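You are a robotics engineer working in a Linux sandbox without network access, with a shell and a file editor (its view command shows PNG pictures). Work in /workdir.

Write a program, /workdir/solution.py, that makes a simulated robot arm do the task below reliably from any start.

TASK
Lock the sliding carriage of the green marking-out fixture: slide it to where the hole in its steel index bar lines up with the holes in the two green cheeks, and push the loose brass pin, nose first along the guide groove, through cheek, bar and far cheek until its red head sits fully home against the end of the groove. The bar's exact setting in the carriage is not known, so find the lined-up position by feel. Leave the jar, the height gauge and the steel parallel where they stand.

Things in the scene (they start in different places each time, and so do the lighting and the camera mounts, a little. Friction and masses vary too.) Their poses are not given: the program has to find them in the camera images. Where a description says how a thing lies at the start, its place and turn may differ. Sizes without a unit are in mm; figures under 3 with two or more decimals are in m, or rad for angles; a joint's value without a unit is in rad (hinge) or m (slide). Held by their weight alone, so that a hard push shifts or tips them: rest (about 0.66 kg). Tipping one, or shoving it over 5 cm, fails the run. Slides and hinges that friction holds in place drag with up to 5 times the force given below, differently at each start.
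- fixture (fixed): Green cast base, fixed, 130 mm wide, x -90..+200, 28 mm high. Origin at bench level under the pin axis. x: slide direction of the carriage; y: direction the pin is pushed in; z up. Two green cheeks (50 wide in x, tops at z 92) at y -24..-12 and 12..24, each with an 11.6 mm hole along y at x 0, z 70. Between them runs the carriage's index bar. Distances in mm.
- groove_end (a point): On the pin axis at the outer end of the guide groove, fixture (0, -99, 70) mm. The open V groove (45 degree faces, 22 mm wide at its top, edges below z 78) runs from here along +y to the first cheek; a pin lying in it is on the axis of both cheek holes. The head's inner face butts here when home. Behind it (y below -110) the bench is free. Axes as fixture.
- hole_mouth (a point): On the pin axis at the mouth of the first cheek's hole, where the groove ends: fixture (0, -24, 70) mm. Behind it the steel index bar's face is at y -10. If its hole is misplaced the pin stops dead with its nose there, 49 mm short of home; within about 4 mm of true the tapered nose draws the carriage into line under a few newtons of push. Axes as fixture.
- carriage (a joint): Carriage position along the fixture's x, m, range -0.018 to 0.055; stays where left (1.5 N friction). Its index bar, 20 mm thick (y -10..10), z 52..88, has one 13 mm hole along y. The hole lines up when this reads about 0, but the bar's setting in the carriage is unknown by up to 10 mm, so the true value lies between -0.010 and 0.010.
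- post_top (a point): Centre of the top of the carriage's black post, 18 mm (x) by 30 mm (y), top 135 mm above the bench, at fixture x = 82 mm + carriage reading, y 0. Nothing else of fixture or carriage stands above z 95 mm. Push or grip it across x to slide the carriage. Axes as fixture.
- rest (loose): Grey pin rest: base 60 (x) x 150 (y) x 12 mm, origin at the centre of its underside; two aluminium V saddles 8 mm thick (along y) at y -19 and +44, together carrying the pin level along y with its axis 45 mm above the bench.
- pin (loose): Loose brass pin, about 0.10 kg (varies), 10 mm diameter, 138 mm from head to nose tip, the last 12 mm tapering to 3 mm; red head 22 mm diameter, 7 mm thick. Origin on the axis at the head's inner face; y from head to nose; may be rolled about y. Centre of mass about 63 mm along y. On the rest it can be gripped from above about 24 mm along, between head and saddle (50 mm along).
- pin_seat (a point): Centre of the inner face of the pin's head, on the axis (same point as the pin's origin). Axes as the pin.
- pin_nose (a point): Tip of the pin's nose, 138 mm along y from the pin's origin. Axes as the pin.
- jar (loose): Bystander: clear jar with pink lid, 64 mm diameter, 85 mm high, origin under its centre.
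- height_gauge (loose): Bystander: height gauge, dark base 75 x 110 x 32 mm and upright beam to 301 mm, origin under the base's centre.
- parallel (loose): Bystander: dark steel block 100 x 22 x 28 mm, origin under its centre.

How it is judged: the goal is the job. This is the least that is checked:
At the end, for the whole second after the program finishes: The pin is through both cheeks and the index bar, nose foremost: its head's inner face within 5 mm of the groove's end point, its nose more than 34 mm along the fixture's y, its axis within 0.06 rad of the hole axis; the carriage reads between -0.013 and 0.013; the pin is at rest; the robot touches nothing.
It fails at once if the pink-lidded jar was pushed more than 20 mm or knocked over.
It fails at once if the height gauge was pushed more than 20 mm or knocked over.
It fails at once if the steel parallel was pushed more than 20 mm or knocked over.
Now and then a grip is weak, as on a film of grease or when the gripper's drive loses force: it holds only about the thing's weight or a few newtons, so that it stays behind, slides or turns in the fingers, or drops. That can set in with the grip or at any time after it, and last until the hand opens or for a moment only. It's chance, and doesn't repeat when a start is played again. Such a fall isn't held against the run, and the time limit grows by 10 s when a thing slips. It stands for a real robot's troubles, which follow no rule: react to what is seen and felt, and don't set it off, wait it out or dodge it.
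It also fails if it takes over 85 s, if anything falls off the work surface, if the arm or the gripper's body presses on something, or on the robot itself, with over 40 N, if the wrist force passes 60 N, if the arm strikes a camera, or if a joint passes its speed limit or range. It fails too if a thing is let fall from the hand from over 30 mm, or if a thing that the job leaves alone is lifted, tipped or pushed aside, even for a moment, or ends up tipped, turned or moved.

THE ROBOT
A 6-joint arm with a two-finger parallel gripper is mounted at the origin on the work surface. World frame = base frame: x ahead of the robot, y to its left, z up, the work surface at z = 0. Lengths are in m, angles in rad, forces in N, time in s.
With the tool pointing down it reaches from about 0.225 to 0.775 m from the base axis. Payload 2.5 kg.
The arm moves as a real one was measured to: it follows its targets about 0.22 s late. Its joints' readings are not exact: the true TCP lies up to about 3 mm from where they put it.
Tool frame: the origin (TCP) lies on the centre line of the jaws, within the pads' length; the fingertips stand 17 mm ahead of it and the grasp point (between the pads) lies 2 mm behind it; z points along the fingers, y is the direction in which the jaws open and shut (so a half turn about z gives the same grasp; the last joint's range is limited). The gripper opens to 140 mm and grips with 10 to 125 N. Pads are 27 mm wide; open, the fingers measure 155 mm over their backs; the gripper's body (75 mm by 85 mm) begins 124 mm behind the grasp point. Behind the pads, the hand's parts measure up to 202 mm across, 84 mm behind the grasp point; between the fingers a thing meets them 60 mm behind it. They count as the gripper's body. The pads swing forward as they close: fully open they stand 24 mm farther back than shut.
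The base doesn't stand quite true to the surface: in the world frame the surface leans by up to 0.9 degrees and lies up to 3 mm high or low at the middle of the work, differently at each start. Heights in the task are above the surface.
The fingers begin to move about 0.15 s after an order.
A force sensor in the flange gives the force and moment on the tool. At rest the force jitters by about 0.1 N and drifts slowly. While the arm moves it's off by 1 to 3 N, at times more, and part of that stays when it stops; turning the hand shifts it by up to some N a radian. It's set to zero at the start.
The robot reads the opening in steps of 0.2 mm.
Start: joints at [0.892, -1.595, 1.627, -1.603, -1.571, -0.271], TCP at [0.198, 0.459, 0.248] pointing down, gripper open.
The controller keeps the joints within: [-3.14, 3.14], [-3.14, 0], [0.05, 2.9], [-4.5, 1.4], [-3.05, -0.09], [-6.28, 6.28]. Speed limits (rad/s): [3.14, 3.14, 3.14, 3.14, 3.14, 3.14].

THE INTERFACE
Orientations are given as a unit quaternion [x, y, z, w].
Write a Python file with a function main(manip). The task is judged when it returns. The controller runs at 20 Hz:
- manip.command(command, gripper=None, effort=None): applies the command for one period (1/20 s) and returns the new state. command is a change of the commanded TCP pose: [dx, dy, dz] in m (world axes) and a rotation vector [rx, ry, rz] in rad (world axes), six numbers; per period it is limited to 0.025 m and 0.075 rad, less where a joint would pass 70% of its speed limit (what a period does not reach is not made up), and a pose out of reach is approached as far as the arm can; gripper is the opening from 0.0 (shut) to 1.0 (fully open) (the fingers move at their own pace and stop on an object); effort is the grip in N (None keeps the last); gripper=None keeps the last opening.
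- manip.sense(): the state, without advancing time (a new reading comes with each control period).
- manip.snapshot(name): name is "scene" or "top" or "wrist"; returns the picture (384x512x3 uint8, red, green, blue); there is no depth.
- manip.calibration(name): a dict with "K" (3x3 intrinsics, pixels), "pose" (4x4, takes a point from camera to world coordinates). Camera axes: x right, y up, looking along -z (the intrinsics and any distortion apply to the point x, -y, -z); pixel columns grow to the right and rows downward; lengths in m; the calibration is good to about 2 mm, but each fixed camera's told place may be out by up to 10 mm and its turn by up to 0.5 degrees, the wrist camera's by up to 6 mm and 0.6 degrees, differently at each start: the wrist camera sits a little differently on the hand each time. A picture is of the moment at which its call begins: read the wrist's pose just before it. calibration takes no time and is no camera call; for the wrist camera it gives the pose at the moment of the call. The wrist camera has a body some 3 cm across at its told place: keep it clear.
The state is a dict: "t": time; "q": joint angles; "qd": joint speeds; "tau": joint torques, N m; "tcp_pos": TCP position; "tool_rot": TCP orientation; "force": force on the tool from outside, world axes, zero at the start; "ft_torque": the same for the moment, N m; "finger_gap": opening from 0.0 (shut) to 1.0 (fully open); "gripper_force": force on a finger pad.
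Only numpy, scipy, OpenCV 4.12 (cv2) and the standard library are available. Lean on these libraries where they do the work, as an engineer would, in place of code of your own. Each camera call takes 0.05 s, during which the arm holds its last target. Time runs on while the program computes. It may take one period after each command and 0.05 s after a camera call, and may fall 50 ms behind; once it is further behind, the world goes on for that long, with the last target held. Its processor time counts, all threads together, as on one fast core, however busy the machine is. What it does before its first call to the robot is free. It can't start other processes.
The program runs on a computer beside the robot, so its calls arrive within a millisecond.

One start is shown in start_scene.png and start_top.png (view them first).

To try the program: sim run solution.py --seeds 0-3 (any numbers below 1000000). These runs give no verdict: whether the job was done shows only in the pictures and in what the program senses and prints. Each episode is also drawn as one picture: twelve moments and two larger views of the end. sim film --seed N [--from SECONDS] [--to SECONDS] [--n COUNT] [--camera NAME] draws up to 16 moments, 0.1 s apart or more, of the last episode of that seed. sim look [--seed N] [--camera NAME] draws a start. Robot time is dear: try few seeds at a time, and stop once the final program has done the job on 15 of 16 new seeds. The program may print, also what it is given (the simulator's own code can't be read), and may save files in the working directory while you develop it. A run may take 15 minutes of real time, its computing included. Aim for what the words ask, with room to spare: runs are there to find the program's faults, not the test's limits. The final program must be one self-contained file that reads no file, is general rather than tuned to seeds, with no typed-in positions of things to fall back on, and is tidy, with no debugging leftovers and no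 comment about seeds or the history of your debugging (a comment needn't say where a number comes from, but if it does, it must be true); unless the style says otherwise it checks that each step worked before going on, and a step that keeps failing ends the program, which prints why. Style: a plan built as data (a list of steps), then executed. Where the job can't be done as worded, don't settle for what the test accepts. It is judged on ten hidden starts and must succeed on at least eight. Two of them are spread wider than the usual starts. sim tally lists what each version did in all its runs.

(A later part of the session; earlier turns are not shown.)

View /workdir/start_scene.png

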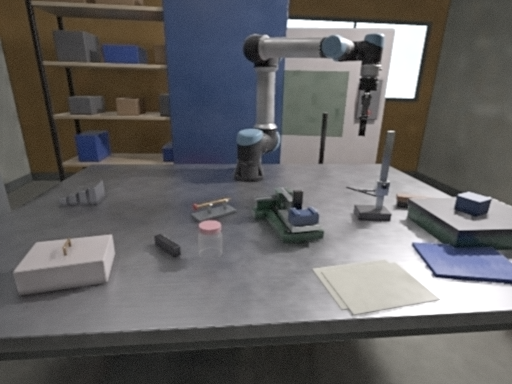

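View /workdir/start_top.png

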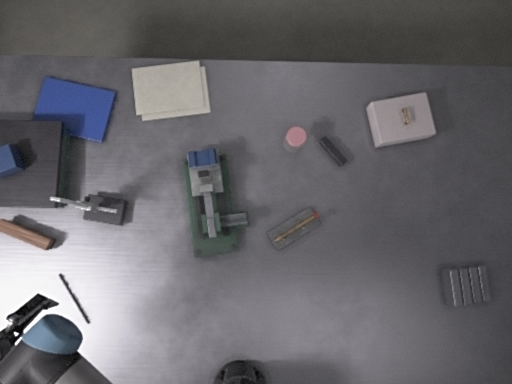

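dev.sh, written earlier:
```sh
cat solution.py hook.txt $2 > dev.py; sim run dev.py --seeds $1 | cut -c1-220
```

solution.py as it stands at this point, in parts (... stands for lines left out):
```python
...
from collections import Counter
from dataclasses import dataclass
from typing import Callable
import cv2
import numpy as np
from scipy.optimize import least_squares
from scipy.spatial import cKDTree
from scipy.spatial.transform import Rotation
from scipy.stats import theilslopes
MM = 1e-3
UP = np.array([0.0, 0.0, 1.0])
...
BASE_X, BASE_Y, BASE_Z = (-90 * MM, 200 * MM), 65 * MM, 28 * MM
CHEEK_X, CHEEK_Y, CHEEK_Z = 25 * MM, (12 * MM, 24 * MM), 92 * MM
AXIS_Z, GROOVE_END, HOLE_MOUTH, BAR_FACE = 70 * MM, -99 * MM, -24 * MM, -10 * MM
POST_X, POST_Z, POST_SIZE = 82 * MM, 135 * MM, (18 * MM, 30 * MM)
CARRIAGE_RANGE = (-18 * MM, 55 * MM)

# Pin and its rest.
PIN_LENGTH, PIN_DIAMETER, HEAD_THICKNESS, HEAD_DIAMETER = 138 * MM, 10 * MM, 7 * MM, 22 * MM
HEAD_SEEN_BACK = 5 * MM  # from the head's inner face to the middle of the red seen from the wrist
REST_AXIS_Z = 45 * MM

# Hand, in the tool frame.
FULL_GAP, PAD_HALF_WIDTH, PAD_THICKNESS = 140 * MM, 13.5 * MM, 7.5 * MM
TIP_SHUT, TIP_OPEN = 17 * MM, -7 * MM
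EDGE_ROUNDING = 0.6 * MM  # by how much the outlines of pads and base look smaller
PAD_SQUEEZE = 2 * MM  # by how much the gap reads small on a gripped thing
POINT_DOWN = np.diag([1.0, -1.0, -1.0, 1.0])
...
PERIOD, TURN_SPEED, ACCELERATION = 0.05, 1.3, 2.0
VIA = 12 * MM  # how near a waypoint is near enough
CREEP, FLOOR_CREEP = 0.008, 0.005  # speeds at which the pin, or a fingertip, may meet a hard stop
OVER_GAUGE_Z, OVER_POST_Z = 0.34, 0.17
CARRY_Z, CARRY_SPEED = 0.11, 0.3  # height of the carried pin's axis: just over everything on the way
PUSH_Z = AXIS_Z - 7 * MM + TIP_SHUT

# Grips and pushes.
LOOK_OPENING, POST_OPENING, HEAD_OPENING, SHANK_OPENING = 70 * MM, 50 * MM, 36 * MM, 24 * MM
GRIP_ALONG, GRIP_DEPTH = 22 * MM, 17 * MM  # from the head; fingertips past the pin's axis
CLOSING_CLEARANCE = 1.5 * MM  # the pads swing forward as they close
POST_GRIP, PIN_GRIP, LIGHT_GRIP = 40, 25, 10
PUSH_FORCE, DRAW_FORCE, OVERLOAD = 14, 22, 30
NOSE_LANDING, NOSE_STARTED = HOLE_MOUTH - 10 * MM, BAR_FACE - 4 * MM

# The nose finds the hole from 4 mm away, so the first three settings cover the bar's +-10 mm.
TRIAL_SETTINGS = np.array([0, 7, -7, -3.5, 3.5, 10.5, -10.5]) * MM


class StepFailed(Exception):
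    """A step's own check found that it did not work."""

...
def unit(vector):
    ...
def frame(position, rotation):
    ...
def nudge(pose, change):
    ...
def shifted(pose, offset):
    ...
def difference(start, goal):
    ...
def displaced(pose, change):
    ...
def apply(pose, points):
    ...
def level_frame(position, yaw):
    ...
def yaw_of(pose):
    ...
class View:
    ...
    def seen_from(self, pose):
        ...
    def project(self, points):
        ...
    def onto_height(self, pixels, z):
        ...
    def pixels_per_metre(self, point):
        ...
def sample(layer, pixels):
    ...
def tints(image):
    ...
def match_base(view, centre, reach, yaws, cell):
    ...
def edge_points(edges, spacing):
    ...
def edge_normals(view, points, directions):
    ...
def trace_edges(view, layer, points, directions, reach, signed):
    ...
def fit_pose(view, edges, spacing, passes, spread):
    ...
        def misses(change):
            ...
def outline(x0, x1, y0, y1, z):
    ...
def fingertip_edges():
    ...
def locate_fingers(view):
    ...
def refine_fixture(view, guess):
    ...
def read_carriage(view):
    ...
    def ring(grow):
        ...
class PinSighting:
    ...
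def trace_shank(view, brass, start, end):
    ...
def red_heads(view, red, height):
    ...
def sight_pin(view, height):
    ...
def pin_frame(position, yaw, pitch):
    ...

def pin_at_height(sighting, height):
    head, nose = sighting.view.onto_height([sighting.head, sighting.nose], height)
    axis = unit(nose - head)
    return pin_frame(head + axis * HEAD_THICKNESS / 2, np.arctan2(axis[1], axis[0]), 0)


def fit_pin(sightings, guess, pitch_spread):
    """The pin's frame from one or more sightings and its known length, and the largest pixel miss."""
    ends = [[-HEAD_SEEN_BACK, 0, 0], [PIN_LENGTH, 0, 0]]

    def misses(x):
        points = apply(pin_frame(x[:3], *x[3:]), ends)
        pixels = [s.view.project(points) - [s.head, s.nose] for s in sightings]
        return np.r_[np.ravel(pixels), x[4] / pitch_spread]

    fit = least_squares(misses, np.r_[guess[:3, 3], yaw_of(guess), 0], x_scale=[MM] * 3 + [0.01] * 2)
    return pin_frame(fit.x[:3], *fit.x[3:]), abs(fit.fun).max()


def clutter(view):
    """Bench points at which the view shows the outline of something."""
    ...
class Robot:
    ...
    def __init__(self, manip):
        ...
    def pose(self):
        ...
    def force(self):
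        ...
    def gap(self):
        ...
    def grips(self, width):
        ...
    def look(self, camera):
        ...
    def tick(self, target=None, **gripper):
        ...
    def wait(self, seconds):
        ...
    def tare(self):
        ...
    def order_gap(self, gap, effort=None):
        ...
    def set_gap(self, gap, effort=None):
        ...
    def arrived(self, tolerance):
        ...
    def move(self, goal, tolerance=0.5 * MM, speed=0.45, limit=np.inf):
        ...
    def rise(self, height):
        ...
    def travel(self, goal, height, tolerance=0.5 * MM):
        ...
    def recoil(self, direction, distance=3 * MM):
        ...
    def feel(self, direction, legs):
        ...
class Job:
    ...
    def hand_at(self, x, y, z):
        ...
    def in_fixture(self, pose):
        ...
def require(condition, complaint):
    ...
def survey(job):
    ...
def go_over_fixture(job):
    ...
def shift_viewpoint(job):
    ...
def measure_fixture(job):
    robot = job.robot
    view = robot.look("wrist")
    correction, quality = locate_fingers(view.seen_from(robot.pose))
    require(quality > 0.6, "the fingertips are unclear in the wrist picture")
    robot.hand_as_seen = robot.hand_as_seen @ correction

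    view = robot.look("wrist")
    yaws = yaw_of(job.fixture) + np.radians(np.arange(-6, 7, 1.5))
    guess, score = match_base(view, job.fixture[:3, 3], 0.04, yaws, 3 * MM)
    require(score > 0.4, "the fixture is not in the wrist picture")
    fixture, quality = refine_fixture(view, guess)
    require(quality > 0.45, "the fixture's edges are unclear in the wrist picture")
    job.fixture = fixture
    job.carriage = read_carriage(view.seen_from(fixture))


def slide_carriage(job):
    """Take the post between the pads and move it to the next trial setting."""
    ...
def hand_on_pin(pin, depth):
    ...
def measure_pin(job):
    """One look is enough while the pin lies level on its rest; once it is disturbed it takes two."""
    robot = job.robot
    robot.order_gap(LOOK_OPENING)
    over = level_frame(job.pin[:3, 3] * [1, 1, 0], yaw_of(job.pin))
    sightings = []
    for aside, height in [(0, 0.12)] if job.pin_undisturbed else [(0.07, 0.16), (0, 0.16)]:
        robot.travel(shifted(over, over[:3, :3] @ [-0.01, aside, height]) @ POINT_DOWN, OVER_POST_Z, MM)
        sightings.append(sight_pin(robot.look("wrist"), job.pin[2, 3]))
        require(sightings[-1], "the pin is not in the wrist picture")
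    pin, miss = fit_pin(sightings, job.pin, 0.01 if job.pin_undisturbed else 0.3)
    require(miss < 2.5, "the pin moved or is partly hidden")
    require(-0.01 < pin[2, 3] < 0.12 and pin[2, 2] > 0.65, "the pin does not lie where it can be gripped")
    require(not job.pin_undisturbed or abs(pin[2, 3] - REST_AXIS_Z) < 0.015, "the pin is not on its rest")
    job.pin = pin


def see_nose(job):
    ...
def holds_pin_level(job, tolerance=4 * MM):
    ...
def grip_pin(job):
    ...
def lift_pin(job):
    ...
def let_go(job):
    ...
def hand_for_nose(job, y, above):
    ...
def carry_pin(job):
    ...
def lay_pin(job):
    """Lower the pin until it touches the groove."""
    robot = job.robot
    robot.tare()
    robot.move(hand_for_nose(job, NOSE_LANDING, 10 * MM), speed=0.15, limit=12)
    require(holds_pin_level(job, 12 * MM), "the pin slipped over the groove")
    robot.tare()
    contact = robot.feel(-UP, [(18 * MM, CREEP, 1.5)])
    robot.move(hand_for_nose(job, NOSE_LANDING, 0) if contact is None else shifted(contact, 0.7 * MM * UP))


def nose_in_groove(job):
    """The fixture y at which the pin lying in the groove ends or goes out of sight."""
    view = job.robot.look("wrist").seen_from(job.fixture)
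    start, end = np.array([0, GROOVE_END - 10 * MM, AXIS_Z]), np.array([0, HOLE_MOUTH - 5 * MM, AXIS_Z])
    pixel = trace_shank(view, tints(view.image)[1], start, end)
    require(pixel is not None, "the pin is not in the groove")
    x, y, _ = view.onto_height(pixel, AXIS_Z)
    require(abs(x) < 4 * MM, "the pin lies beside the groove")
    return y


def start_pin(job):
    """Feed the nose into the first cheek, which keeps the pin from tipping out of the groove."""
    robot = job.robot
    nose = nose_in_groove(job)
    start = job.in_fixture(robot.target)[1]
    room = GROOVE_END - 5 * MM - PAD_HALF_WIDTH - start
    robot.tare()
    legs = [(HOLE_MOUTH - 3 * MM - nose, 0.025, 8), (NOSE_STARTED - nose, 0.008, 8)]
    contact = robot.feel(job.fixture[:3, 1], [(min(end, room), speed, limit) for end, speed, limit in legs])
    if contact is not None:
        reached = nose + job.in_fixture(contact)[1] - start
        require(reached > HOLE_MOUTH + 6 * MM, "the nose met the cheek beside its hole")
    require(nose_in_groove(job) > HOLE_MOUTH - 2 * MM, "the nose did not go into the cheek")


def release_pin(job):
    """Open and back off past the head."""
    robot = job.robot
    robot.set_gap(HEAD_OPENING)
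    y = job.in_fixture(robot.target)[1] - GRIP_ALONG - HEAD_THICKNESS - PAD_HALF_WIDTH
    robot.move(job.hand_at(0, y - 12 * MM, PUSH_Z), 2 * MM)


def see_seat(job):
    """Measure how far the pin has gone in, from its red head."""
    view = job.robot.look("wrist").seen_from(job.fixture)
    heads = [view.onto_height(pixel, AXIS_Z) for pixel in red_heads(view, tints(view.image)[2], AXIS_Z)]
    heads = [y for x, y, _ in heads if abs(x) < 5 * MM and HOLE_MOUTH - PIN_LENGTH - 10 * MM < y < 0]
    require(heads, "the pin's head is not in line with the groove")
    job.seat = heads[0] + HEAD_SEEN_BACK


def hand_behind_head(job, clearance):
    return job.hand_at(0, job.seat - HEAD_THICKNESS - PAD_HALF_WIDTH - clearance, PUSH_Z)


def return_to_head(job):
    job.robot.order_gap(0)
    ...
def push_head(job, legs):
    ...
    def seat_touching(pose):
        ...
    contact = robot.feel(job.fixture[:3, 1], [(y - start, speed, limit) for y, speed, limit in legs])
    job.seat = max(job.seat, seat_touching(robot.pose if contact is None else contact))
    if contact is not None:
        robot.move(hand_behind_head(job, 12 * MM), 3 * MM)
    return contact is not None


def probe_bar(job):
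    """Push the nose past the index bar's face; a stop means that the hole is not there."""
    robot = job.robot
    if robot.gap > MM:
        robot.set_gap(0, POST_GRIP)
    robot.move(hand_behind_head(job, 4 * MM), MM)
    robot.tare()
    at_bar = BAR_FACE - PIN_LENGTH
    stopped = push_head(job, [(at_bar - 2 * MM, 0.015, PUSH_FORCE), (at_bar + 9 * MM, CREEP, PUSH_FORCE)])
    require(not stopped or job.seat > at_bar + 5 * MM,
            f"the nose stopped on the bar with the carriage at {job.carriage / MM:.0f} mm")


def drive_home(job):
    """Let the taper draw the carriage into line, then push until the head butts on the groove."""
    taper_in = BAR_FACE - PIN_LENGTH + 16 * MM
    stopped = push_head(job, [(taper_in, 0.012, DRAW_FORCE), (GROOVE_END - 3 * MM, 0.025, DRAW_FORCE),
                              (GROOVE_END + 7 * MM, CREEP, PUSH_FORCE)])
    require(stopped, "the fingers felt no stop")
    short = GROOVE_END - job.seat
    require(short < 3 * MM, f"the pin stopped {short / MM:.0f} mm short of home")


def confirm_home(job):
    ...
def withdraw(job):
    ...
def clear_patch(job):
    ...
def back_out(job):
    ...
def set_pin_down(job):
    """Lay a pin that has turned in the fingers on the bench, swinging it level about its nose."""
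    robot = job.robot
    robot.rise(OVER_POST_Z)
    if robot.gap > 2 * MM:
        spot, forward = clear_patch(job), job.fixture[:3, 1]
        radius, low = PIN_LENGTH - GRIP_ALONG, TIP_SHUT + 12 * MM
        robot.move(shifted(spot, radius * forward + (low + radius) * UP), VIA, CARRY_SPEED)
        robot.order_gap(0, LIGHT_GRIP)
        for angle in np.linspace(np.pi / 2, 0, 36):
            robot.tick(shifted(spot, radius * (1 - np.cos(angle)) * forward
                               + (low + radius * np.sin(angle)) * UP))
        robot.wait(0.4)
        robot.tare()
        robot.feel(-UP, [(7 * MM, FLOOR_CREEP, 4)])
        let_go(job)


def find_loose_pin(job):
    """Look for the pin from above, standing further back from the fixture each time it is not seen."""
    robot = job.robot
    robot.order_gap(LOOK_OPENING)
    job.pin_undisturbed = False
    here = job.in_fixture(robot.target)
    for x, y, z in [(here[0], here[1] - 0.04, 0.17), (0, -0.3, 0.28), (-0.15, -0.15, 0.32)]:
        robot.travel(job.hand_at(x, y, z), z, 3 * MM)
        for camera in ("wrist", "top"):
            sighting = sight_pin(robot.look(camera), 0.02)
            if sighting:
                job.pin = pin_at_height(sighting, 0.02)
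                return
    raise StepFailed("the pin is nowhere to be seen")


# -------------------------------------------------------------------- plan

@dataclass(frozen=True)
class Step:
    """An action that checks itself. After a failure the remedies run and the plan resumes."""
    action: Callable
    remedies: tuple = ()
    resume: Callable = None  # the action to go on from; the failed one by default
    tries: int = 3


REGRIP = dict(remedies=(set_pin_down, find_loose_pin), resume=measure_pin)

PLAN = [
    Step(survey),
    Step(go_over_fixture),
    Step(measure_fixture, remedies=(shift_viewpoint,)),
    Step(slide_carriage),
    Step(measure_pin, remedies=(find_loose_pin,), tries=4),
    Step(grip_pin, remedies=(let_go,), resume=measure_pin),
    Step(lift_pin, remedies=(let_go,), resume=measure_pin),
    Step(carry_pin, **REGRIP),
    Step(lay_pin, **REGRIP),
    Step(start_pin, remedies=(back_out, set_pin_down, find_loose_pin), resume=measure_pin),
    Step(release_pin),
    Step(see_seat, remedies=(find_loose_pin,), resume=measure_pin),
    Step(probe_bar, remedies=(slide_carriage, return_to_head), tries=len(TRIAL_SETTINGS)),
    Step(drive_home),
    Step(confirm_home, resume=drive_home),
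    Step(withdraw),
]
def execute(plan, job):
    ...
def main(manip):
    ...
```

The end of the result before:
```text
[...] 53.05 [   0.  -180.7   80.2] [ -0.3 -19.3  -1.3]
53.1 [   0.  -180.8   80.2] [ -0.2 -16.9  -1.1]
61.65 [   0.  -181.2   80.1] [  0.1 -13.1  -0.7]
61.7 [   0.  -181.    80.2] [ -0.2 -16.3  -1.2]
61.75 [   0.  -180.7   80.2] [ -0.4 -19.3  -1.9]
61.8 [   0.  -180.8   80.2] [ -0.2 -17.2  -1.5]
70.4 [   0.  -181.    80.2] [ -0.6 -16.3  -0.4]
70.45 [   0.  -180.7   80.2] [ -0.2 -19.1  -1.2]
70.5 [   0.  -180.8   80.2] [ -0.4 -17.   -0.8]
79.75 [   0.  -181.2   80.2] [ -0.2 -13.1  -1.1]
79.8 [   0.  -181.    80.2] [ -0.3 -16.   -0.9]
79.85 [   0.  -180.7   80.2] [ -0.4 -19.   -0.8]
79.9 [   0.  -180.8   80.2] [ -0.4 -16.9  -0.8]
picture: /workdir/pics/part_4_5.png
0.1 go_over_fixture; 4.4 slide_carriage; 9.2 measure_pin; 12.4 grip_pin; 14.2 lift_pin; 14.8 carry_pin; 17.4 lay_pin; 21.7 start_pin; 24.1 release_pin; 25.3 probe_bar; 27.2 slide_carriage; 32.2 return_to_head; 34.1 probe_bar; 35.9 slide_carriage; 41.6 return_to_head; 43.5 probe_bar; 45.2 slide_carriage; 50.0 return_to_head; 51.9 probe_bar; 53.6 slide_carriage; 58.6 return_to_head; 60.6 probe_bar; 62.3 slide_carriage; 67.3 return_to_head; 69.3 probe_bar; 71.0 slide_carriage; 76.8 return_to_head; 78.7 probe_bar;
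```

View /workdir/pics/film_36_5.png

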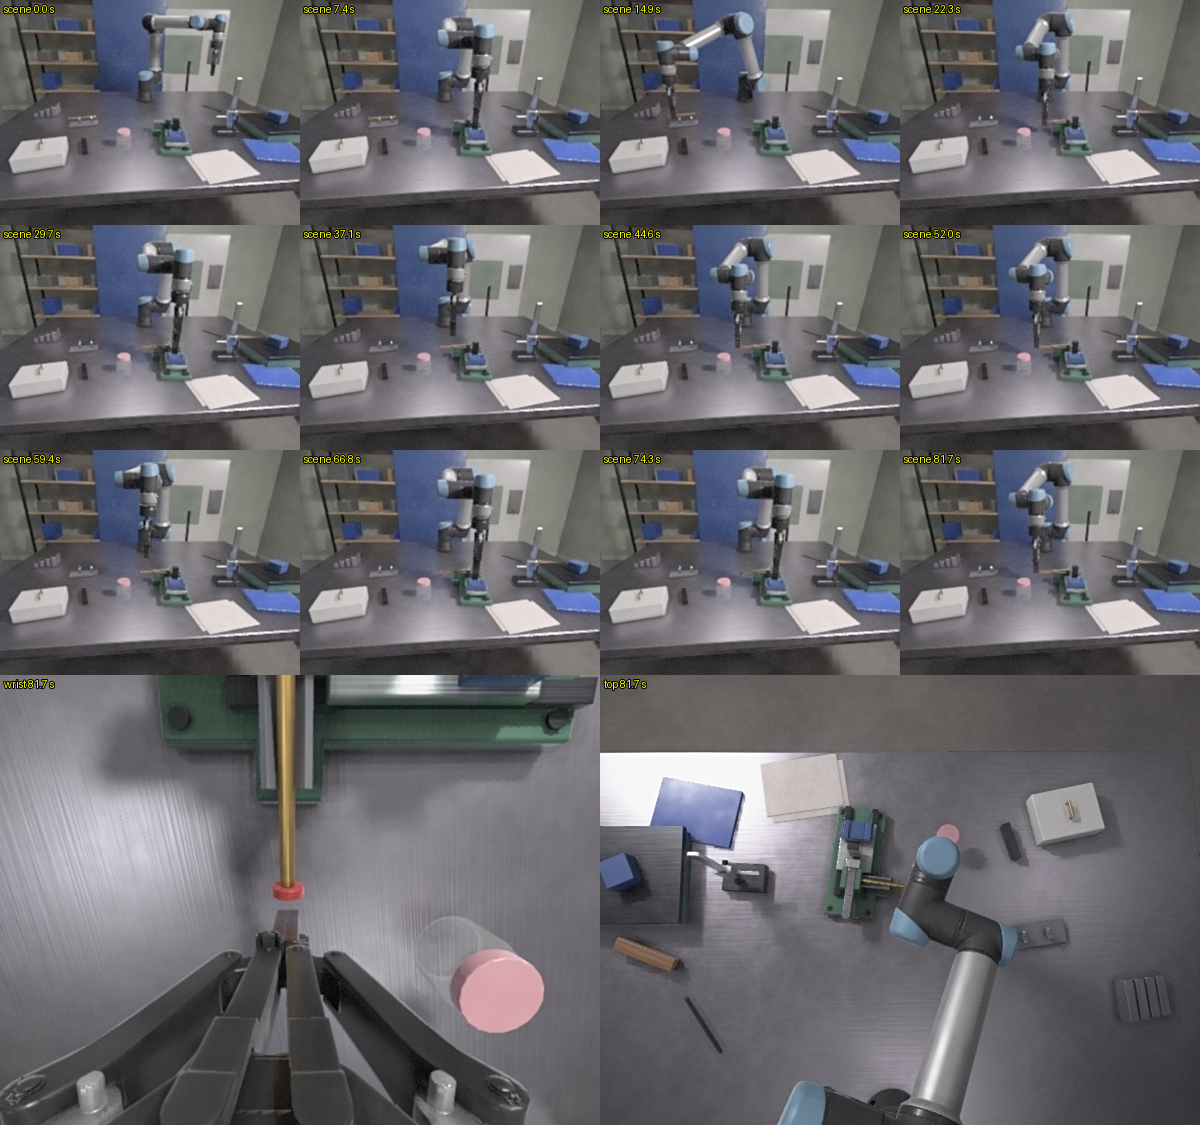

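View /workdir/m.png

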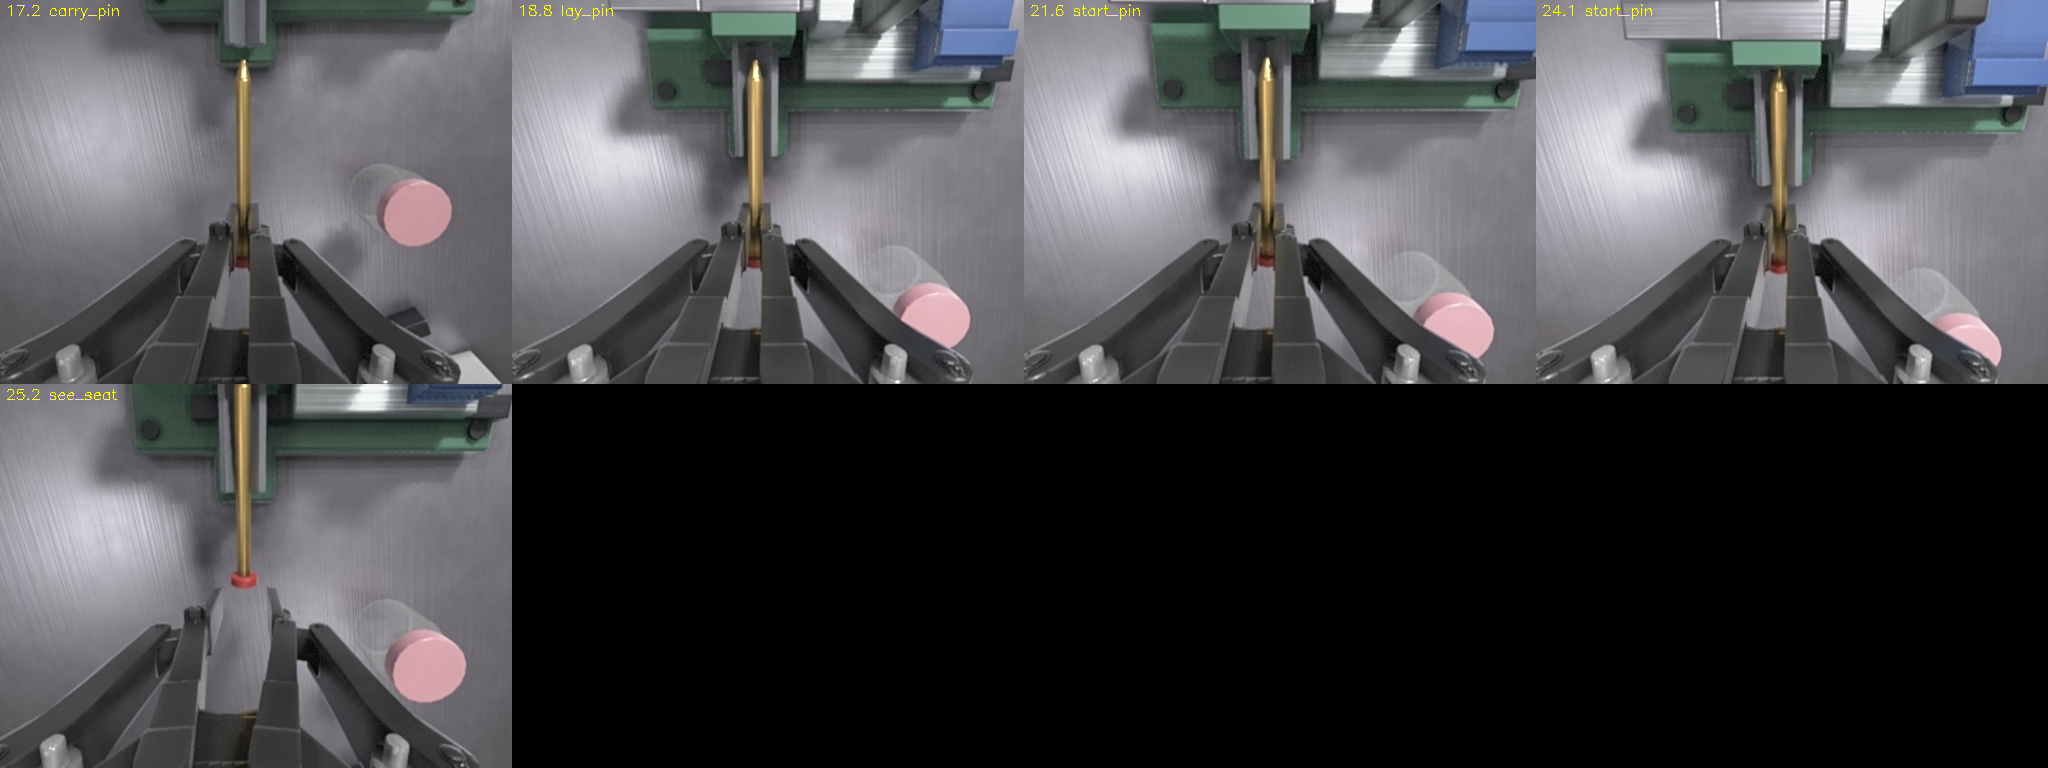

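```bash
cd /workdir; python3 - <<'E'
s=open('solution.py').read()
def rep(a,b):
    global s
    assert s.count(a)==1,(a,s.count(a)); s=s.replace(a,b)
def between(a,b,new):
    global s
    i=s.index(a); j=s.index(b,i); s=s[:i]+new+s[j:]
rep('''    job.fixture = fixture
    job.carriage = read_carriage(view.seen_from(fixture))
''','''    job.carriage = read_carriage(view.seen_from(fixture))
    # The lean is too slight to measure well, so the frame is taken as level through the hole's mouth.
    mouth = np.array([0, HOLE_MOUTH, AXIS_Z])
    job.fixture = level_frame(apply(fixture, mouth), yaw_of(fixture)) @ level_frame(-mouth, 0)
''')
rep("def fit_pin(sightings, guess, pitch_spread):","def fit_pin(sightings, guess, pitch, pitch_spread):")
rep("x[4] / pitch_spread]","(x[4] - pitch) / pitch_spread]")
rep("yaw_of(guess), 0], x_scale","yaw_of(guess), pitch], x_scale")
rep('''    pin, miss = fit_pin(sightings, job.pin, 0.01 if job.pin_undisturbed else 0.3)
''','''    pin, miss = fit_pin(sightings, job.pin, 0, 0.01 if job.pin_undisturbed else 0.3)
    natural_pitch = 0 if pin[2, 3] > 0.03 else BENCH_PITCH
    if abs(-pin[2, 0] - natural_pitch) < 0.07:
        pin, _ = fit_pin(sightings, pin, natural_pitch, 0.005)
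''')
rep("REST_AXIS_Z = 45 * MM","REST_AXIS_Z = 45 * MM\nBENCH_PITCH = 0.045  # on a flat surface the head props the pin up, nose down")
between("    contact = robot.feel(-UP, [(18","def nose_in_groove",'''    contact = robot.feel(-UP, [(12 * MM, CREEP, 1.5)])
    robot.move(hand_for_nose(job, NOSE_LANDING, MM) if contact is None else shifted(contact, 0.7 * MM * UP))


''')
between("def nose_in_groove","def release_pin",'''def nose_in_groove(job):
    """The fixture y of the nose of the pin lying in the groove."""
    view = job.robot.look("wrist").seen_from(job.fixture)
    start, end = np.array([0, GROOVE_END - 10 * MM, AXIS_Z]), np.array([0, HOLE_MOUTH - 5 * MM, AXIS_Z])
    pixel = trace_shank(view, tints(view.image)[1], start, end)
    require(pixel is not None, "the pin is not in the groove")
    x, y, _ = view.onto_height(pixel, AXIS_Z)
    require(abs(x) < 4 * MM, "the pin lies beside the groove")
    return y


def see_seat(job):
    """Measure how far the pin has gone in, from its red head."""
    view = job.robot.look("wrist").seen_from(job.fixture)
    heads = [view.onto_height(pixel, AXIS_Z) for pixel in red_heads(view, tints(view.image)[2], AXIS_Z)]
    heads = [y for x, y, _ in heads if abs(x) < 5 * MM and HOLE_MOUTH - PIN_LENGTH - 30 * MM < y < 0]
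    require(heads, "the pin's head is not in line with the groove")
    job.seat = heads[0] + HEAD_SEEN_BACK


def start_pin(job):
    """Feed the nose into the first cheek, which keeps the pin from tipping out of the groove."""
    robot = job.robot
    nose = nose_in_groove(job)
    see_seat(job)
    seat_before = job.seat
    room = GROOVE_END - 5 * MM - PAD_HALF_WIDTH - job.in_fixture(robot.target)[1]
    robot.tare()
    legs = [(HOLE_MOUTH - 3 * MM - nose, 0.025, 8), (NOSE_STARTED - nose, CREEP, 8)]
    robot.feel(job.fixture[:3, 1], [(min(end, room), speed, limit) for end, speed, limit in legs])
    see_seat(job)
    require(nose + job.seat - seat_before > HOLE_MOUTH + 5 * MM, "the nose did not go into the cheek")


''')
i=s.rindex("def see_seat"); j=s.index("def hand_behind_head"); s=s[:i]+s[j:]
between("def probe_bar","    require(not stopped or",'''def take_up_behind_head(job):
    job.robot.move(hand_behind_head(job, 4 * MM), MM)
    job.robot.tare()


def close_on_bar(job):
    """Shut the fingers and push the nose to just short of the index bar."""
    job.robot.set_gap(0, POST_GRIP)
    take_up_behind_head(job)
    require(not push_head(job, [(SEAT_AT_BAR - 3 * MM, 0.015, PUSH_FORCE)]), "the nose is caught on the cheek")


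def probe_bar(job):
    """Push the nose past the index bar's face; a stop means that the hole is not there."""
    stopped = push_head(job, [(SEAT_AT_BAR + 9 * MM, CREEP, PUSH_FORCE)])
''')
rep("job.seat > at_bar + 5 * MM","job.seat > SEAT_AT_BAR + 5 * MM")
rep("taper_in = BAR_FACE - PIN_LENGTH + 16 * MM","taper_in = SEAT_AT_BAR + 16 * MM")
rep("BAR_FACE - 4 * MM\n","BAR_FACE - 4 * MM\nSEAT_AT_BAR = BAR_FACE - PIN_LENGTH  # fixture y of the head's inner face when the nose is at the bar\n")
rep("remedies=(slide_carriage, return_to_head), tries=len(TRIAL_SETTINGS)),","remedies=(slide_carriage, return_to_head, take_up_behind_head),\n         tries=len(TRIAL_SETTINGS)),")
rep("    Step(probe_bar","    Step(close_on_bar, remedies=(find_loose_pin,), resume=measure_pin),\n    Step(probe_bar")
rep("TIP_SHUT + 12 * MM","TIP_SHUT + 16 * MM")
rep("[(7 * MM, FLOOR_CREEP, 4)]","[(5 * MM, 0.015, 4), (18 * MM, FLOOR_CREEP, 4)]")
open('solution.py','w').write(s)
E
python3 - <<'E'
import pickle,glob,numpy as np
from solution import *
class Rb:
    def look(s,c): return s.v
for f in glob.glob('d/r_*'):
    L,P,F=pickle.load(open(f,'rb')); r=Rb(); j=Job(r,F); o=[]
    for p in P:
        if p[1] in('start_pin','see_seat'):
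            r.v=View(*p[3:6])
            try: see_seat(j); o.append(round(j.seat*1e3,1))
            except StepFailed: o.append(None)
    print(f,[float(x) if x else x for x in o])
E
```

```text
d/r_61970.pkl [-173.0, -181.4, -161.0, -153.9]
d/r_38634.pkl [None, None, -154.8]
d/r_79703.pkl [-176.0, -157.1, -153.7]
d/r_98456.pkl [-178.3, -158.9, -153.3]
d/r_37949.pkl [-176.7, -157.1, -153.5]
d/r_257.pkl [None, None, -153.9]
d/r_339.pkl [-177.3, -157.8, -154.1]
d/r_77679.pkl [-175.9, -156.7, -153.4]
d/r_29386.pkl [-177.1, -157.0, -153.3]
d/r_71614.pkl [-177.7, -157.3, -152.7]
d/r_26629.pkl [-176.4, -157.9, -154.0]
d/r_48688.pkl [None, None, -153.8]
d/r_52869.pkl [-172.4, -159.2, -158.7]
d/r_92981.pkl [None, None, -151.5]
d/r_27692.pkl [-174.3, -154.4, -152.0]
```

```bash
cd /workdir; python3 - <<'E'
import pickle,glob,numpy as np
from solution import *
np.set_printoptions(precision=2,suppress=True,linewidth=170); ims=[]
for f in sorted(glob.glob('d/r_*')):
    L,P,F=pickle.load(open(f,'rb'))
    p=[p for p in P if p[1]=='start_pin'][-1]; v=View(*p[3:6]).seen_from(F)
    x,y=np.meshgrid(np.arange(-9,9.1,.25)*MM,np.arange(-60,-20,1)*MM); px=v.project(np.dstack([x,y,x*0+.07]))
    c=v.image.astype(np.float32); b=sample(cv2.GaussianBlur(c[...,0]-c[...,2],(0,0),.8),px); t=sample(tints(v.image)[1],px)
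    w=np.clip(t,0,None).sum(1); w/=np.median(w[:20])
    w2=(t>.5*np.median(t.max(1)[:20])).sum(1); w2=w2/np.median(w2[:20])
    print(f,w[26:36],w2[26:36]); ims.append(cv2.resize(sample(v.image,px)[::-1,:,::-1],(120,270),interpolation=cv2.INTER_CUBIC))
cv2.imwrite('m.png',np.hstack(ims))
E
```

View /workdir/m.png

```text
d/r_257.pkl [1.22 1.21 1.21 1.18 1.16 1.13 1.08 1.08 1.09 1.07] [1.19 1.19 1.17 1.12 1.12 1.07 1.02 0.98 0.95 0.93]
d/r_26629.pkl [1.   1.   1.   1.   0.99 0.97 0.92 0.91 0.88 0.82] [1.07 1.04 1.04 1.02 1.   1.   0.93 0.89 0.82 0.78]
d/r_27692.pkl [0.99 0.98 0.98 0.96 0.93 0.9  0.88 0.83 0.78 0.75] [1.04 1.04 1.04 1.01 0.99 0.96 0.94 0.89 0.86 0.81]
d/r_29386.pkl [1.01 1.02 1.03 1.03 1.02 1.02 1.   0.96 0.95 0.92] [1.02 1.02 1.02 1.02 0.98 0.98 0.98 0.95 0.9  0.86]
d/r_339.pkl [1.08 1.07 1.07 1.06 1.04 1.02 1.   0.93 0.91 0.86] [1.1  1.1  1.1  1.05 1.05 1.05 1.02 0.95 0.9  0.85]
d/r_37949.pkl [0.97 0.97 0.96 0.95 0.94 0.91 0.88 0.87 0.88 0.88] [1.   0.98 0.96 0.96 0.93 0.91 0.89 0.87 0.82 0.82]
d/r_38634.pkl [1.16 1.15 1.13 1.11 1.1  1.1  1.08 1.06 1.03 1.  ] [1.13 1.13 1.1  1.1  1.08 1.08 1.03 0.97 0.92 0.92]
d/r_48688.pkl [1.05 1.05 1.04 1.03 1.01 0.99 0.98 0.97 0.94 0.88] [1.04 1.07 1.02 1.04 1.   1.   0.98 0.98 0.93 0.89]
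d/r_52869.pkl [1.   0.93 0.87 0.81 0.78 0.7  0.6  0.53 0.47 0.44] [1.   0.93 0.89 0.82 0.76 0.67 0.6  0.56 0.51 0.49]
d/r_61970.pkl [0.95 0.95 0.94 0.95 0.95 0.95 0.93 0.92 0.94 0.92] [1.   1.   0.98 0.98 0.98 0.96 0.93 0.91 0.89 0.89]
d/r_71614.pkl [0.96 0.96 0.94 0.94 0.95 0.92 0.88 0.88 0.93 0.94] [0.95 0.95 0.95 0.93 0.93 0.93 0.89 0.89 0.86 0.89]
d/r_77679.pkl [0.9  0.89 0.87 0.84 0.83 0.81 0.76 0.71 0.69 0.65] [0.93 0.93 0.93 0.89 0.89 0.87 0.82 0.78 0.73 0.73]
d/r_79703.pkl [0.93 0.95 0.95 0.94 0.92 0.91 0.9  0.9  0.88 0.85] [0.93 0.93 0.93 0.93 0.93 0.91 0.89 0.89 0.84 0.84]
d/r_92981.pkl [0.99 0.98 0.98 0.98 0.97 0.95 0.91 0.87 0.86 0.81] [0.95 0.95 0.95 0.95 0.95 0.93 0.93 0.89 0.86 0.86]
d/r_98456.pkl [1.12 1.1  1.09 1.07 1.07 1.06 1.01 0.93 0.93 0.93] [1.15 1.13 1.08 1.05 1.05 1.05 1.   0.92 0.87 0.87]
```

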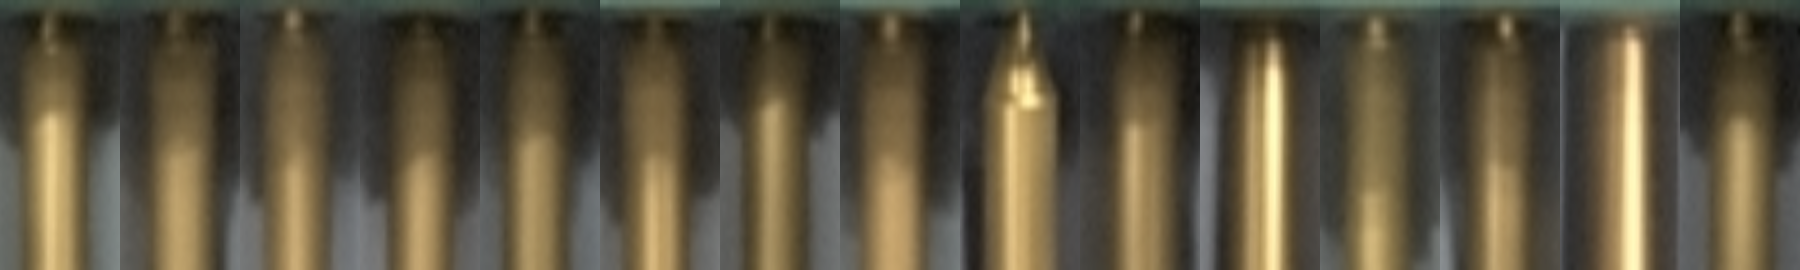

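```bash
cd /workdir; python3 - <<'E'
s=open('solution.py').read()
def rep(a,b):
    global s
    assert s.count(a)==1,(a,s.count(a)); s=s.replace(a,b)
i=s.index("def see_seat"); j=s.index("def start_pin"); seat=s[i:j]
s=s[:i]+'''def taper_is_in(job):
    """Whether the shank has its full width right up to the hole's mouth."""
    view = job.robot.look("wrist").seen_from(job.fixture)
    x, y = np.meshgrid(np.arange(-9, 9.1, 0.25) * MM, HOLE_MOUTH - np.arange(3, 37) * MM)
    brass = sample(tints(view.image)[1], view.project(np.dstack([x, y, np.full_like(x, AXIS_Z)])))
    level = np.median(brass[16:].max(axis=1))
    widths = (brass > level / 2).sum(axis=1)
    return level > 0.015 and widths[:2].mean() > 0.7 * np.median(widths[16:])


'''+s[j:]
rep("def hand_behind_head",seat.replace("PIN_LENGTH - 30 * MM","PIN_LENGTH - 10 * MM")+"def hand_behind_head")
rep('''    see_seat(job)
    seat_before = job.seat
''','')
rep('''    see_seat(job)
    require(nose + job.seat - seat_before > HOLE_MOUTH + 5 * MM,''','''    require(taper_is_in(job),''')
open('solution.py','w').write(s)
s=open('inj.txt').read()
i=s.index('CASES=');j=s.index('XS=')
s=s[:i]+"CASES={2:('lay_pin',0.3,14,0.6),3:('carry_pin',1.0,10.2,0.6),4:('lay_pin',2.0,14,0.8),5:('lay_pin',2.0,9.92,None),6:('carry_pin',0.3,10.1,0.6)}\n"+s[j:]
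open('inj.txt','w').write(s)
E
sh dev.sh 2-6 inj.txt | grep -v -e 'feel probe_bar' -e drive_home -e close_on_bar.None
```

```text
seed 2: ran (56.61 s, 0.06 s of it while the program computed)
  peaks (forces smoothed over 0.04 s; joint_speed as a share of its limit): {'wrist_N': 20.25, 'joint_speed': 0.46}
  printed:
    4.2 measure_fixture [531.1  67.8  -1. ] yaw -13.3 c 38.3 cam [-4.8  1.8  1.1]
    CASE ('lay_pin', 0.3, 14, 0.6)
    11.6 measure_pin [ 589.1 -330.8   42.4] yaw 122.3 pitch -0.0
    13.5 grip_pin nose [115.5  -0.4   0.1] gap 8.2
    14.1 lift_pin nose [115.5  -0.5   0.1] gap 8.2
    15.9 carry_pin nose [116.7  -0.3   0.1] gap 8.2
    17.5 FAIL lay_pin: the pin slipped over the groove nose None gap 0.0
    19.0 find_loose_pin [ 475.3 -174.    20. ] yaw 76.9 pitch -0.0
    21.2 measure_pin [ 473.9 -176.3    8.5] yaw 77.0 pitch 2.6
         feel grip_pin 33.0 pk [  0.3  -4.2 -10.2] [   0.2 -228.3   17.6]
    27.4 grip_pin nose [115.8  -0.7  10.7] gap 7.9
         feel lift_pin 5.6 pk [  2.4  -0.4 -22.6] [   0.4 -228.3   31.4]
    28.9 FAIL lift_pin: the grip is weak, or the pin stayed behind or turned in it nose [114.   -0.1  10.7] gap 0.0
    32.6 measure_pin [ 474.5 -176.4    8. ] yaw 77.4 pitch 2.6
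         feel grip_pin 32.5 pk [  1.3  -3.8 -10.7] [   0.7 -228.3   17.6]
    38.7 grip_pin nose [115.8  -0.7  11.2] gap 7.9
    39.3 lift_pin nose [116.   -0.7  11.2] gap 7.9
    40.3 carry_pin nose [117.3  -0.4  11.2] gap 7.9
         feel lay_pin 10.3 pk [ 0.8 -0.4 -2.4] [  -0.1 -149.8   80.8]
    44.1 lay_pin nose [117.3  -0.5  11.2] gap 7.9
         feel start_pin None pk [-0.7 -0.6 -0.4] 
    46.5 start_pin ng -33.2
    47.7 see_seat seat -153.0
    51.4 probe_bar seat -139.5
    54.6 confirm_home seat -98.7
    The pin is home and the carriage is locked.
    LOW PAD FORCE 16.41 28.91 50
    d/r_48688.pkl
seed 3: ran (42.95 s, 0.05 s of it while the program computed)
  peaks (forces smoothed over 0.04 s; joint_speed as a share of its limit): {'wrist_N': 17.34, 'joint_speed': 0.46}
  printed:
    3.9 measure_fixture [414.5 115.3  -5.3] yaw 2.9 c 22.8 cam [-0.4  0.3 -2.5]
    CASE ('carry_pin', 1.0, 10.2, 0.6)
    11.6 measure_pin [ 383.1 -338.4   37.5] yaw 89.8 pitch -0.0
    13.4 grip_pin nose [116.3   0.6   0.1] gap 8.4
    14.1 lift_pin nose [115.9   0.4   0.1] gap 8.4
    16.0 FAIL carry_pin: the pin slipped on the way nose None gap 0.0
    17.4 find_loose_pin [ 514.6 -196.7   20. ] yaw 122.5 pitch -0.0
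    19.9 measure_pin [ 515.5 -201.     3.5] yaw 121.7 pitch 2.6
         feel grip_pin 29.4 pk [  3.6  -1.8 -10.5] [  74.1 -301.2   20.3]
    25.3 grip_pin nose [116.3   0.1  14.2] gap 7.9
    25.9 lift_pin nose [113.3   0.6  14.2] gap 7.6
    27.6 carry_pin nose [115.    0.6  14.2] gap 7.6
         feel lay_pin 1.5 pk [-0.3 -0.1 -2.2] [   0.  -150.3   92.6]
    30.2 lay_pin nose [114.3   0.8  14.2] gap 7.6
         feel start_pin None pk [-0.6 -0.8  0.4] 
    32.8 start_pin ng -34.4
    34.0 see_seat seat -153.3
    37.6 probe_bar seat -139.2
    40.9 confirm_home seat -98.9
    The pin is home and the carriage is locked.
    LOW PAD FORCE 15.25 25.7 18
    d/r_29386.pkl
seed 4: ran (47.9 s, 0.05 s of it while the program computed)
  peaks (forces smoothed over 0.04 s; joint_speed as a share of its limit): {'wrist_N': 17.96, 'joint_speed': 0.39}
  printed:
    3.8 measure_fixture [481.7 216.2   2.1] yaw -13.6 c 38.3 cam [0.1 0.4 5. ]
    CASE ('lay_pin', 2.0, 14, 0.8)
    11.4 measure_pin [ 560.8 -266.4   46.7] yaw 107.4 pitch -0.0
    13.2 grip_pin nose [116.1   0.1   0.1] gap 8.4
    13.8 lift_pin nose [116.2  -0.2   0.1] gap 8.4
    16.1 carry_pin nose [117.8  -0.3   0.1] gap 8.4
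         feel lay_pin 6.7 pk [-0.8 -0.5 -1.4] [  -0.  -150.1   73.5]
    19.6 lay_pin nose [117.8  -0.3   0.1] gap 8.4
    19.6 FAIL start_pin: the pin is not in the groove
    21.8 find_loose_pin [407.6 -19.1  20. ] yaw 70.5 pitch -0.0
    24.1 measure_pin [407.2 -19.2  11.3] yaw 70.6 pitch 2.6
         feel grip_pin 29.5 pk [ -1.2  -4.8 -14. ] [ -14.7 -223.8   20.7]
    29.5 grip_pin nose [117.   -0.7  14.2] gap 7.9
    30.1 lift_pin nose [117.5  -0.5  14.2] gap 7.9
    31.3 carry_pin nose [119.1  -0.5  14.2] gap 7.9
         feel lay_pin None pk [0.9 0.6 0.1] 
    35.4 lay_pin nose [119.   -0.5  14.2] gap 7.9
         feel start_pin None pk [0.  0.5 0.7] 
    37.9 start_pin ng -33.7
    39.0 see_seat seat -152.6
    42.7 probe_bar seat -139.3
    45.9 confirm_home seat -98.7
    The pin is home and the carriage is locked.
    LOW PAD FORCE 18.3 19.55 26
    d/r_27692.pkl
seed 5: ran (33.86 s, 0.06 s of it while the program computed)
  peaks (forces smoothed over 0.04 s; joint_speed as a share of its limit): {'wrist_N': 16.02, 'joint_speed': 0.33}
  printed:
    4.3 measure_fixture [602.7  97.2  -0.9] yaw -7.1 c 24.3 cam [4.  1.7 2.8]
    CASE ('lay_pin', 2.0, 9.92, None)
    12.3 measure_pin [ 473.1 -456.    38.5] yaw 99.0 pitch -0.0
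    14.2 grip_pin nose [115.8  -0.    0.1] gap 8.4
    14.8 lift_pin nose [115.7   0.3   0.1] gap 8.4
    17.3 carry_pin nose [116.9   0.3   0.1] gap 8.4
         feel lay_pin None pk [-0.3 -0.  -1.4] 
    21.3 lay_pin nose [116.9  -0.    0.1] gap 8.4
         feel start_pin None pk [-0.9 -0.9  0.8] 
    23.8 start_pin ng -34.1
    25.0 see_seat seat -152.6
    28.6 probe_bar seat -139.2
    31.9 confirm_home seat -98.9
    The pin is home and the carriage is locked.
    LOW PAD FORCE 19.51 23.81 86
    d/r_52869.pkl
seed 6: ran (46.8 s, 0.05 s of it while the program computed)
  peaks (forces smoothed over 0.04 s; joint_speed as a share of its limit): {'wrist_N': 17.7, 'joint_speed': 0.39}
  printed:
    4.0 measure_fixture [502.  104.4  -0.6] yaw -4.2 c 51.3 cam [-0.9  2.2 -4.2]
    CASE ('carry_pin', 0.3, 10.1, 0.6)
    11.8 measure_pin [ 449.4 -383.9   45.4] yaw 86.4 pitch -0.0
    13.7 grip_pin nose [116.8   0.5   0.2] gap 8.4
    14.2 lift_pin nose [116.7   0.4   0.2] gap 8.4
    16.3 FAIL carry_pin: the pin slipped on the way nose None gap 0.0
    17.7 find_loose_pin [ 447.1 -396.7   20. ] yaw 86.3 pitch -0.0
    20.4 measure_pin [ 449.6 -383.9   46.2] yaw 86.2 pitch 0.0
         feel grip_pin None pk [0.6 0.1 1.2] 
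    27.9 grip_pin nose [116.3   0.3   0.1] gap 8.4
    28.5 lift_pin nose [116.    0.2   0.1] gap 8.4
    30.6 carry_pin nose [117.1   0.2   0.1] gap 8.4
         feel lay_pin 7.8 pk [ 0.   1.8 -2.5] [   0.2 -150.3   72.3]
    34.1 lay_pin nose [117.5   0.    0.1] gap 8.4
         feel start_pin None pk [-0.4 -0.8  0.8] 
    36.5 start_pin ng -32.6
    37.8 see_seat seat -154.7
    41.5 probe_bar seat -139.2
    44.8 confirm_home seat -99.2
    The pin is home and the carriage is locked.
    LOW PAD FORCE 14.75 16.3 32
    d/r_61970.pkl
seed 2 drawn, picture: /workdir/pics/film_41_2.png
seed 3 drawn, picture: /workdir/pics/film_41_3.png
seed 4 drawn, picture: /workdir/pics/film_41_4.png
seed 5 drawn, picture: /workdir/pics/film_41_5.png
seed 6 drawn, picture: /workdir/pics/film_41_6.png
5 run
```

```bash
cd /workdir; python3 - <<'E'
import pickle
for k,a,b in((48688,26.3,28.3),(29386,24.6,26.2)):
    L,P,F=pickle.load(open(f'd/r_{k}.pkl','rb'))
    for l in L:
        if a<l[0]<b: print(round(l[0],2),l[1][:5],round(l[2][2]*1e3,1),round(l[6]*1e3,1),round(l[7],1),l[4].round(1),l[5].round(2))
    print()
E
```

```text
26.31 grip_ 18.0 24.0 0.0 [-0.2 -0.4 -0.3] [ 0.09 -0.02 -0.  ]
26.36 grip_ 17.7 24.0 0.0 [ 0.   0.  -0.2] [ 0.08 -0.02  0.  ]
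26.41 grip_ 17.5 24.0 0.0 [-0.2 -0.1 -0.1] [ 0.08 -0.03  0.  ]
26.46 grip_ 17.3 24.0 0.0 [-0.1 -0.2 -0.5] [ 0.09 -0.03 -0.  ]
26.51 grip_ 17.0 24.0 0.0 [-0.1 -0.  -0.4] [ 0.09 -0.03 -0.01]
26.56 grip_ 16.8 24.0 0.0 [-0.3 -0.5 -0.4] [ 0.09 -0.02 -0.01]
26.61 grip_ 16.6 24.0 2.7 [-1.7  0.7  5. ] [ 0.44  0.53 -0.01]
26.66 grip_ 16.5 24.0 5.3 [-3.9  1.7 10.1] [ 0.83  1.21 -0.03]
26.71 grip_ 16.6 24.0 2.5 [-2.5  0.7  4.2] [ 0.5   0.7  -0.03]
26.76 grip_ 17.0 24.0 0.0 [-0.1 -0.7 -0.6] [ 0.09 -0.03 -0.02]
26.81 grip_ 17.7 24.0 0.0 [-0.8 -0.5  0.2] [ 0.08 -0.03 -0.01]
26.86 grip_ 18.2 24.0 0.0 [-0.7 -0.4  0.1] [ 0.09 -0.03 -0.01]
26.91 grip_ 18.6 24.0 0.0 [-0.3 -0.3  0.2] [ 0.08 -0.03 -0.  ]
26.96 grip_ 18.8 24.0 0.0 [-0.6 -0.2 -0. ] [ 0.08 -0.03  0.  ]
27.01 grip_ 18.7 24.0 0.0 [-0.3  0.  -0.3] [ 0.09 -0.03 -0.01]
27.06 grip_ 18.5 24.0 0.0 [-0.3 -0.2 -0.2] [ 0.09 -0.03 -0.01]
27.11 grip_ 18.4 24.0 0.0 [-0.4 -0.3 -0.4] [ 0.08 -0.02 -0.01]
27.16 grip_ 18.3 24.0 0.0 [-0.1 -0.1 -0.3] [ 0.08 -0.02 -0.  ]
27.21 grip_ 18.2 24.0 0.0 [-0.2 -0.3 -0.3] [ 0.08 -0.03 -0.01]
27.26 grip_ 18.2 14.1 0.0 [-0.5  0.1 -0.1] [ 0.09 -0.03 -0.01]
27.31 grip_ 18.2 7.9 26.1 [-0.3  0.2  1.8] [ 0.12 -0.    0.01]
27.36 grip_ 18.2 7.9 26.1 [-0.4  0.3  1.2] [0.13 0.03 0.01]
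27.46 lift_ 18.2 7.9 26.1 [-0.6  0.1  1.6] [0.13 0.05 0.01]
27.51 lift_ 18.3 7.9 26.0 [-0.5  0.  -0.3] [ 0.04 -0.11 -0.01]
27.56 lift_ 18.8 9.1 11.0 [-0.5 -0.5 -1.8] [ 0.11 -0.04 -0.01]
27.61 lift_ 20.2 9.5 5.5 [-0.5 -0.4 -1.9] [ 0.09 -0.05 -0.01]
27.66 lift_ 22.8 9.5 4.7 [-0.1  0.1 -1.4] [ 0.09 -0.02  0.01]
27.71 lift_ 25.9 9.5 4.2 [ 0.1  0.5 -0.6] [0.1  0.02 0.01]
27.76 lift_ 28.9 7.8 0.9 [-0.1  0.7  0.7] [ 0.07 -0.02 -0.  ]
27.81 lift_ 31.3 0.8 0.0 [-0.  -0.4 -0.4] [ 0.08 -0.01  0.  ]
27.86 lift_ 32.9 0.0 0.0 [-0.2  0.1 -0.7] [ 0.08 -0.01 -0.01]
27.91 lift_ 34.0 0.0 0.0 [-0.2  0.2  0. ] [ 0.08 -0.01 -0.  ]
27.96 lift_ 34.7 0.0 0.0 [ 0.1  0.4 -0.9] [ 0.08 -0.02  0.01]
28.06 lift_ 35.5 0.0 0.0 [ 0.1  0.4 -1.1] [ 0.09 -0.    0.01]
28.11 lift_ 35.7 0.0 0.0 [ 0.1  0.4 -0.7] [ 0.08 -0.02  0.01]
28.16 lift_ 35.8 0.0 0.0 [ 0.2  0.3 -1.2] [ 0.08 -0.02  0.  ]
28.21 lift_ 35.9 0.0 0.0 [ 0.3  0.3 -0.8] [ 0.08 -0.02  0.  ]
28.26 lift_ 36.0 0.0 0.0 [0.  0.1 0.2] [ 0.08 -0.01  0.  ]

24.65 grip_ 15.0 24.0 2.9 [-2.5  1.6  5.7] [0.58 0.84 0.05]
24.7 grip_ 15.5 24.0 0.0 [-0.1 -0.2  0.1] [0.08 0.08 0.02]
24.75 grip_ 16.1 24.0 0.0 [-0.5 -0.   0. ] [0.08 0.07 0.01]
24.8 grip_ 16.7 24.0 0.0 [-0.5 -0.2 -0.4] [0.07 0.06 0.01]
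24.85 grip_ 17.1 24.0 0.0 [-0.5  0.1 -0.3] [0.06 0.07 0.02]
24.9 grip_ 17.2 24.0 0.0 [-0.4  0.1 -0.3] [0.07 0.06 0.01]
24.95 grip_ 17.1 24.0 0.0 [-0.3  0.1 -0.3] [0.08 0.07 0.01]
25.0 grip_ 17.0 24.0 0.0 [-0.5  0.2 -0.4] [0.07 0.07 0.01]
25.05 grip_ 16.8 24.0 0.0 [-0.4  0.5 -0.4] [0.07 0.07 0.01]
25.1 grip_ 16.7 24.0 0.0 [-0.5  0.5 -0.2] [0.08 0.06 0.01]
25.15 grip_ 16.7 24.0 0.0 [-0.3  0.6 -0.1] [0.08 0.06 0.02]
25.2 grip_ 16.6 14.1 0.0 [-0.6  0.4 -0.3] [0.08 0.07 0.01]
25.25 grip_ 16.7 7.9 26.1 [-0.5  1.1  1.5] [0.18 0.16 0.02]
25.3 grip_ 16.7 7.9 26.1 [-1.   0.9  1.4] [0.17 0.18 0.01]
25.4 lift_ 16.6 7.9 26.1 [-1.1  0.8  1.5] [0.17 0.22 0.01]
25.45 lift_ 16.7 7.9 26.0 [-0.3  0.5 -0.2] [0.07 0.02 0.02]
25.5 lift_ 17.2 7.9 25.9 [-0.7  0.2 -2.2] [0.06 0.05 0.01]
25.55 lift_ 18.7 7.9 25.8 [-0.3  0.6 -1.8] [0.1  0.07 0.02]
25.6 lift_ 21.2 8.5 19.9 [-0.4 -0.2 -1.9] [0.08 0.08 0.01]
25.65 lift_ 24.3 9.1 10.5 [-0.7  0.2 -0.8] [0.1  0.09 0.01]
25.7 lift_ 27.3 9.1 8.9 [-0.3 -0.7 -0.6] [ 0.09  0.06 -0.  ]
25.75 lift_ 29.6 7.6 30.4 [-0.4  0.5 -1.2] [0.05 0.04 0.02]
25.8 lift_ 31.2 7.6 30.4 [-0.   0.2 -1. ] [0.05 0.04 0.01]
25.85 lift_ 32.3 7.6 30.4 [ 0.2 -0.5 -1.2] [0.04 0.04 0.  ]
25.9 lift_ 33.1 7.6 30.4 [-0.2 -0.3 -1.1] [0.05 0.05 0.01]
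26.0 carry 33.9 7.6 30.4 [-0.1  0.2 -2. ] [0.04 0.04 0.02]
26.05 carry 34.2 7.6 30.4 [-0.2 -0.2 -2.3] [0.05 0.03 0.02]
26.1 carry 35.0 7.6 30.4 [-0.   0.7 -2.9] [0.05 0.04 0.01]
26.15 carry 37.2 7.6 30.4 [ 0.5  0.8 -2.8] [0.06 0.05 0.01]
```

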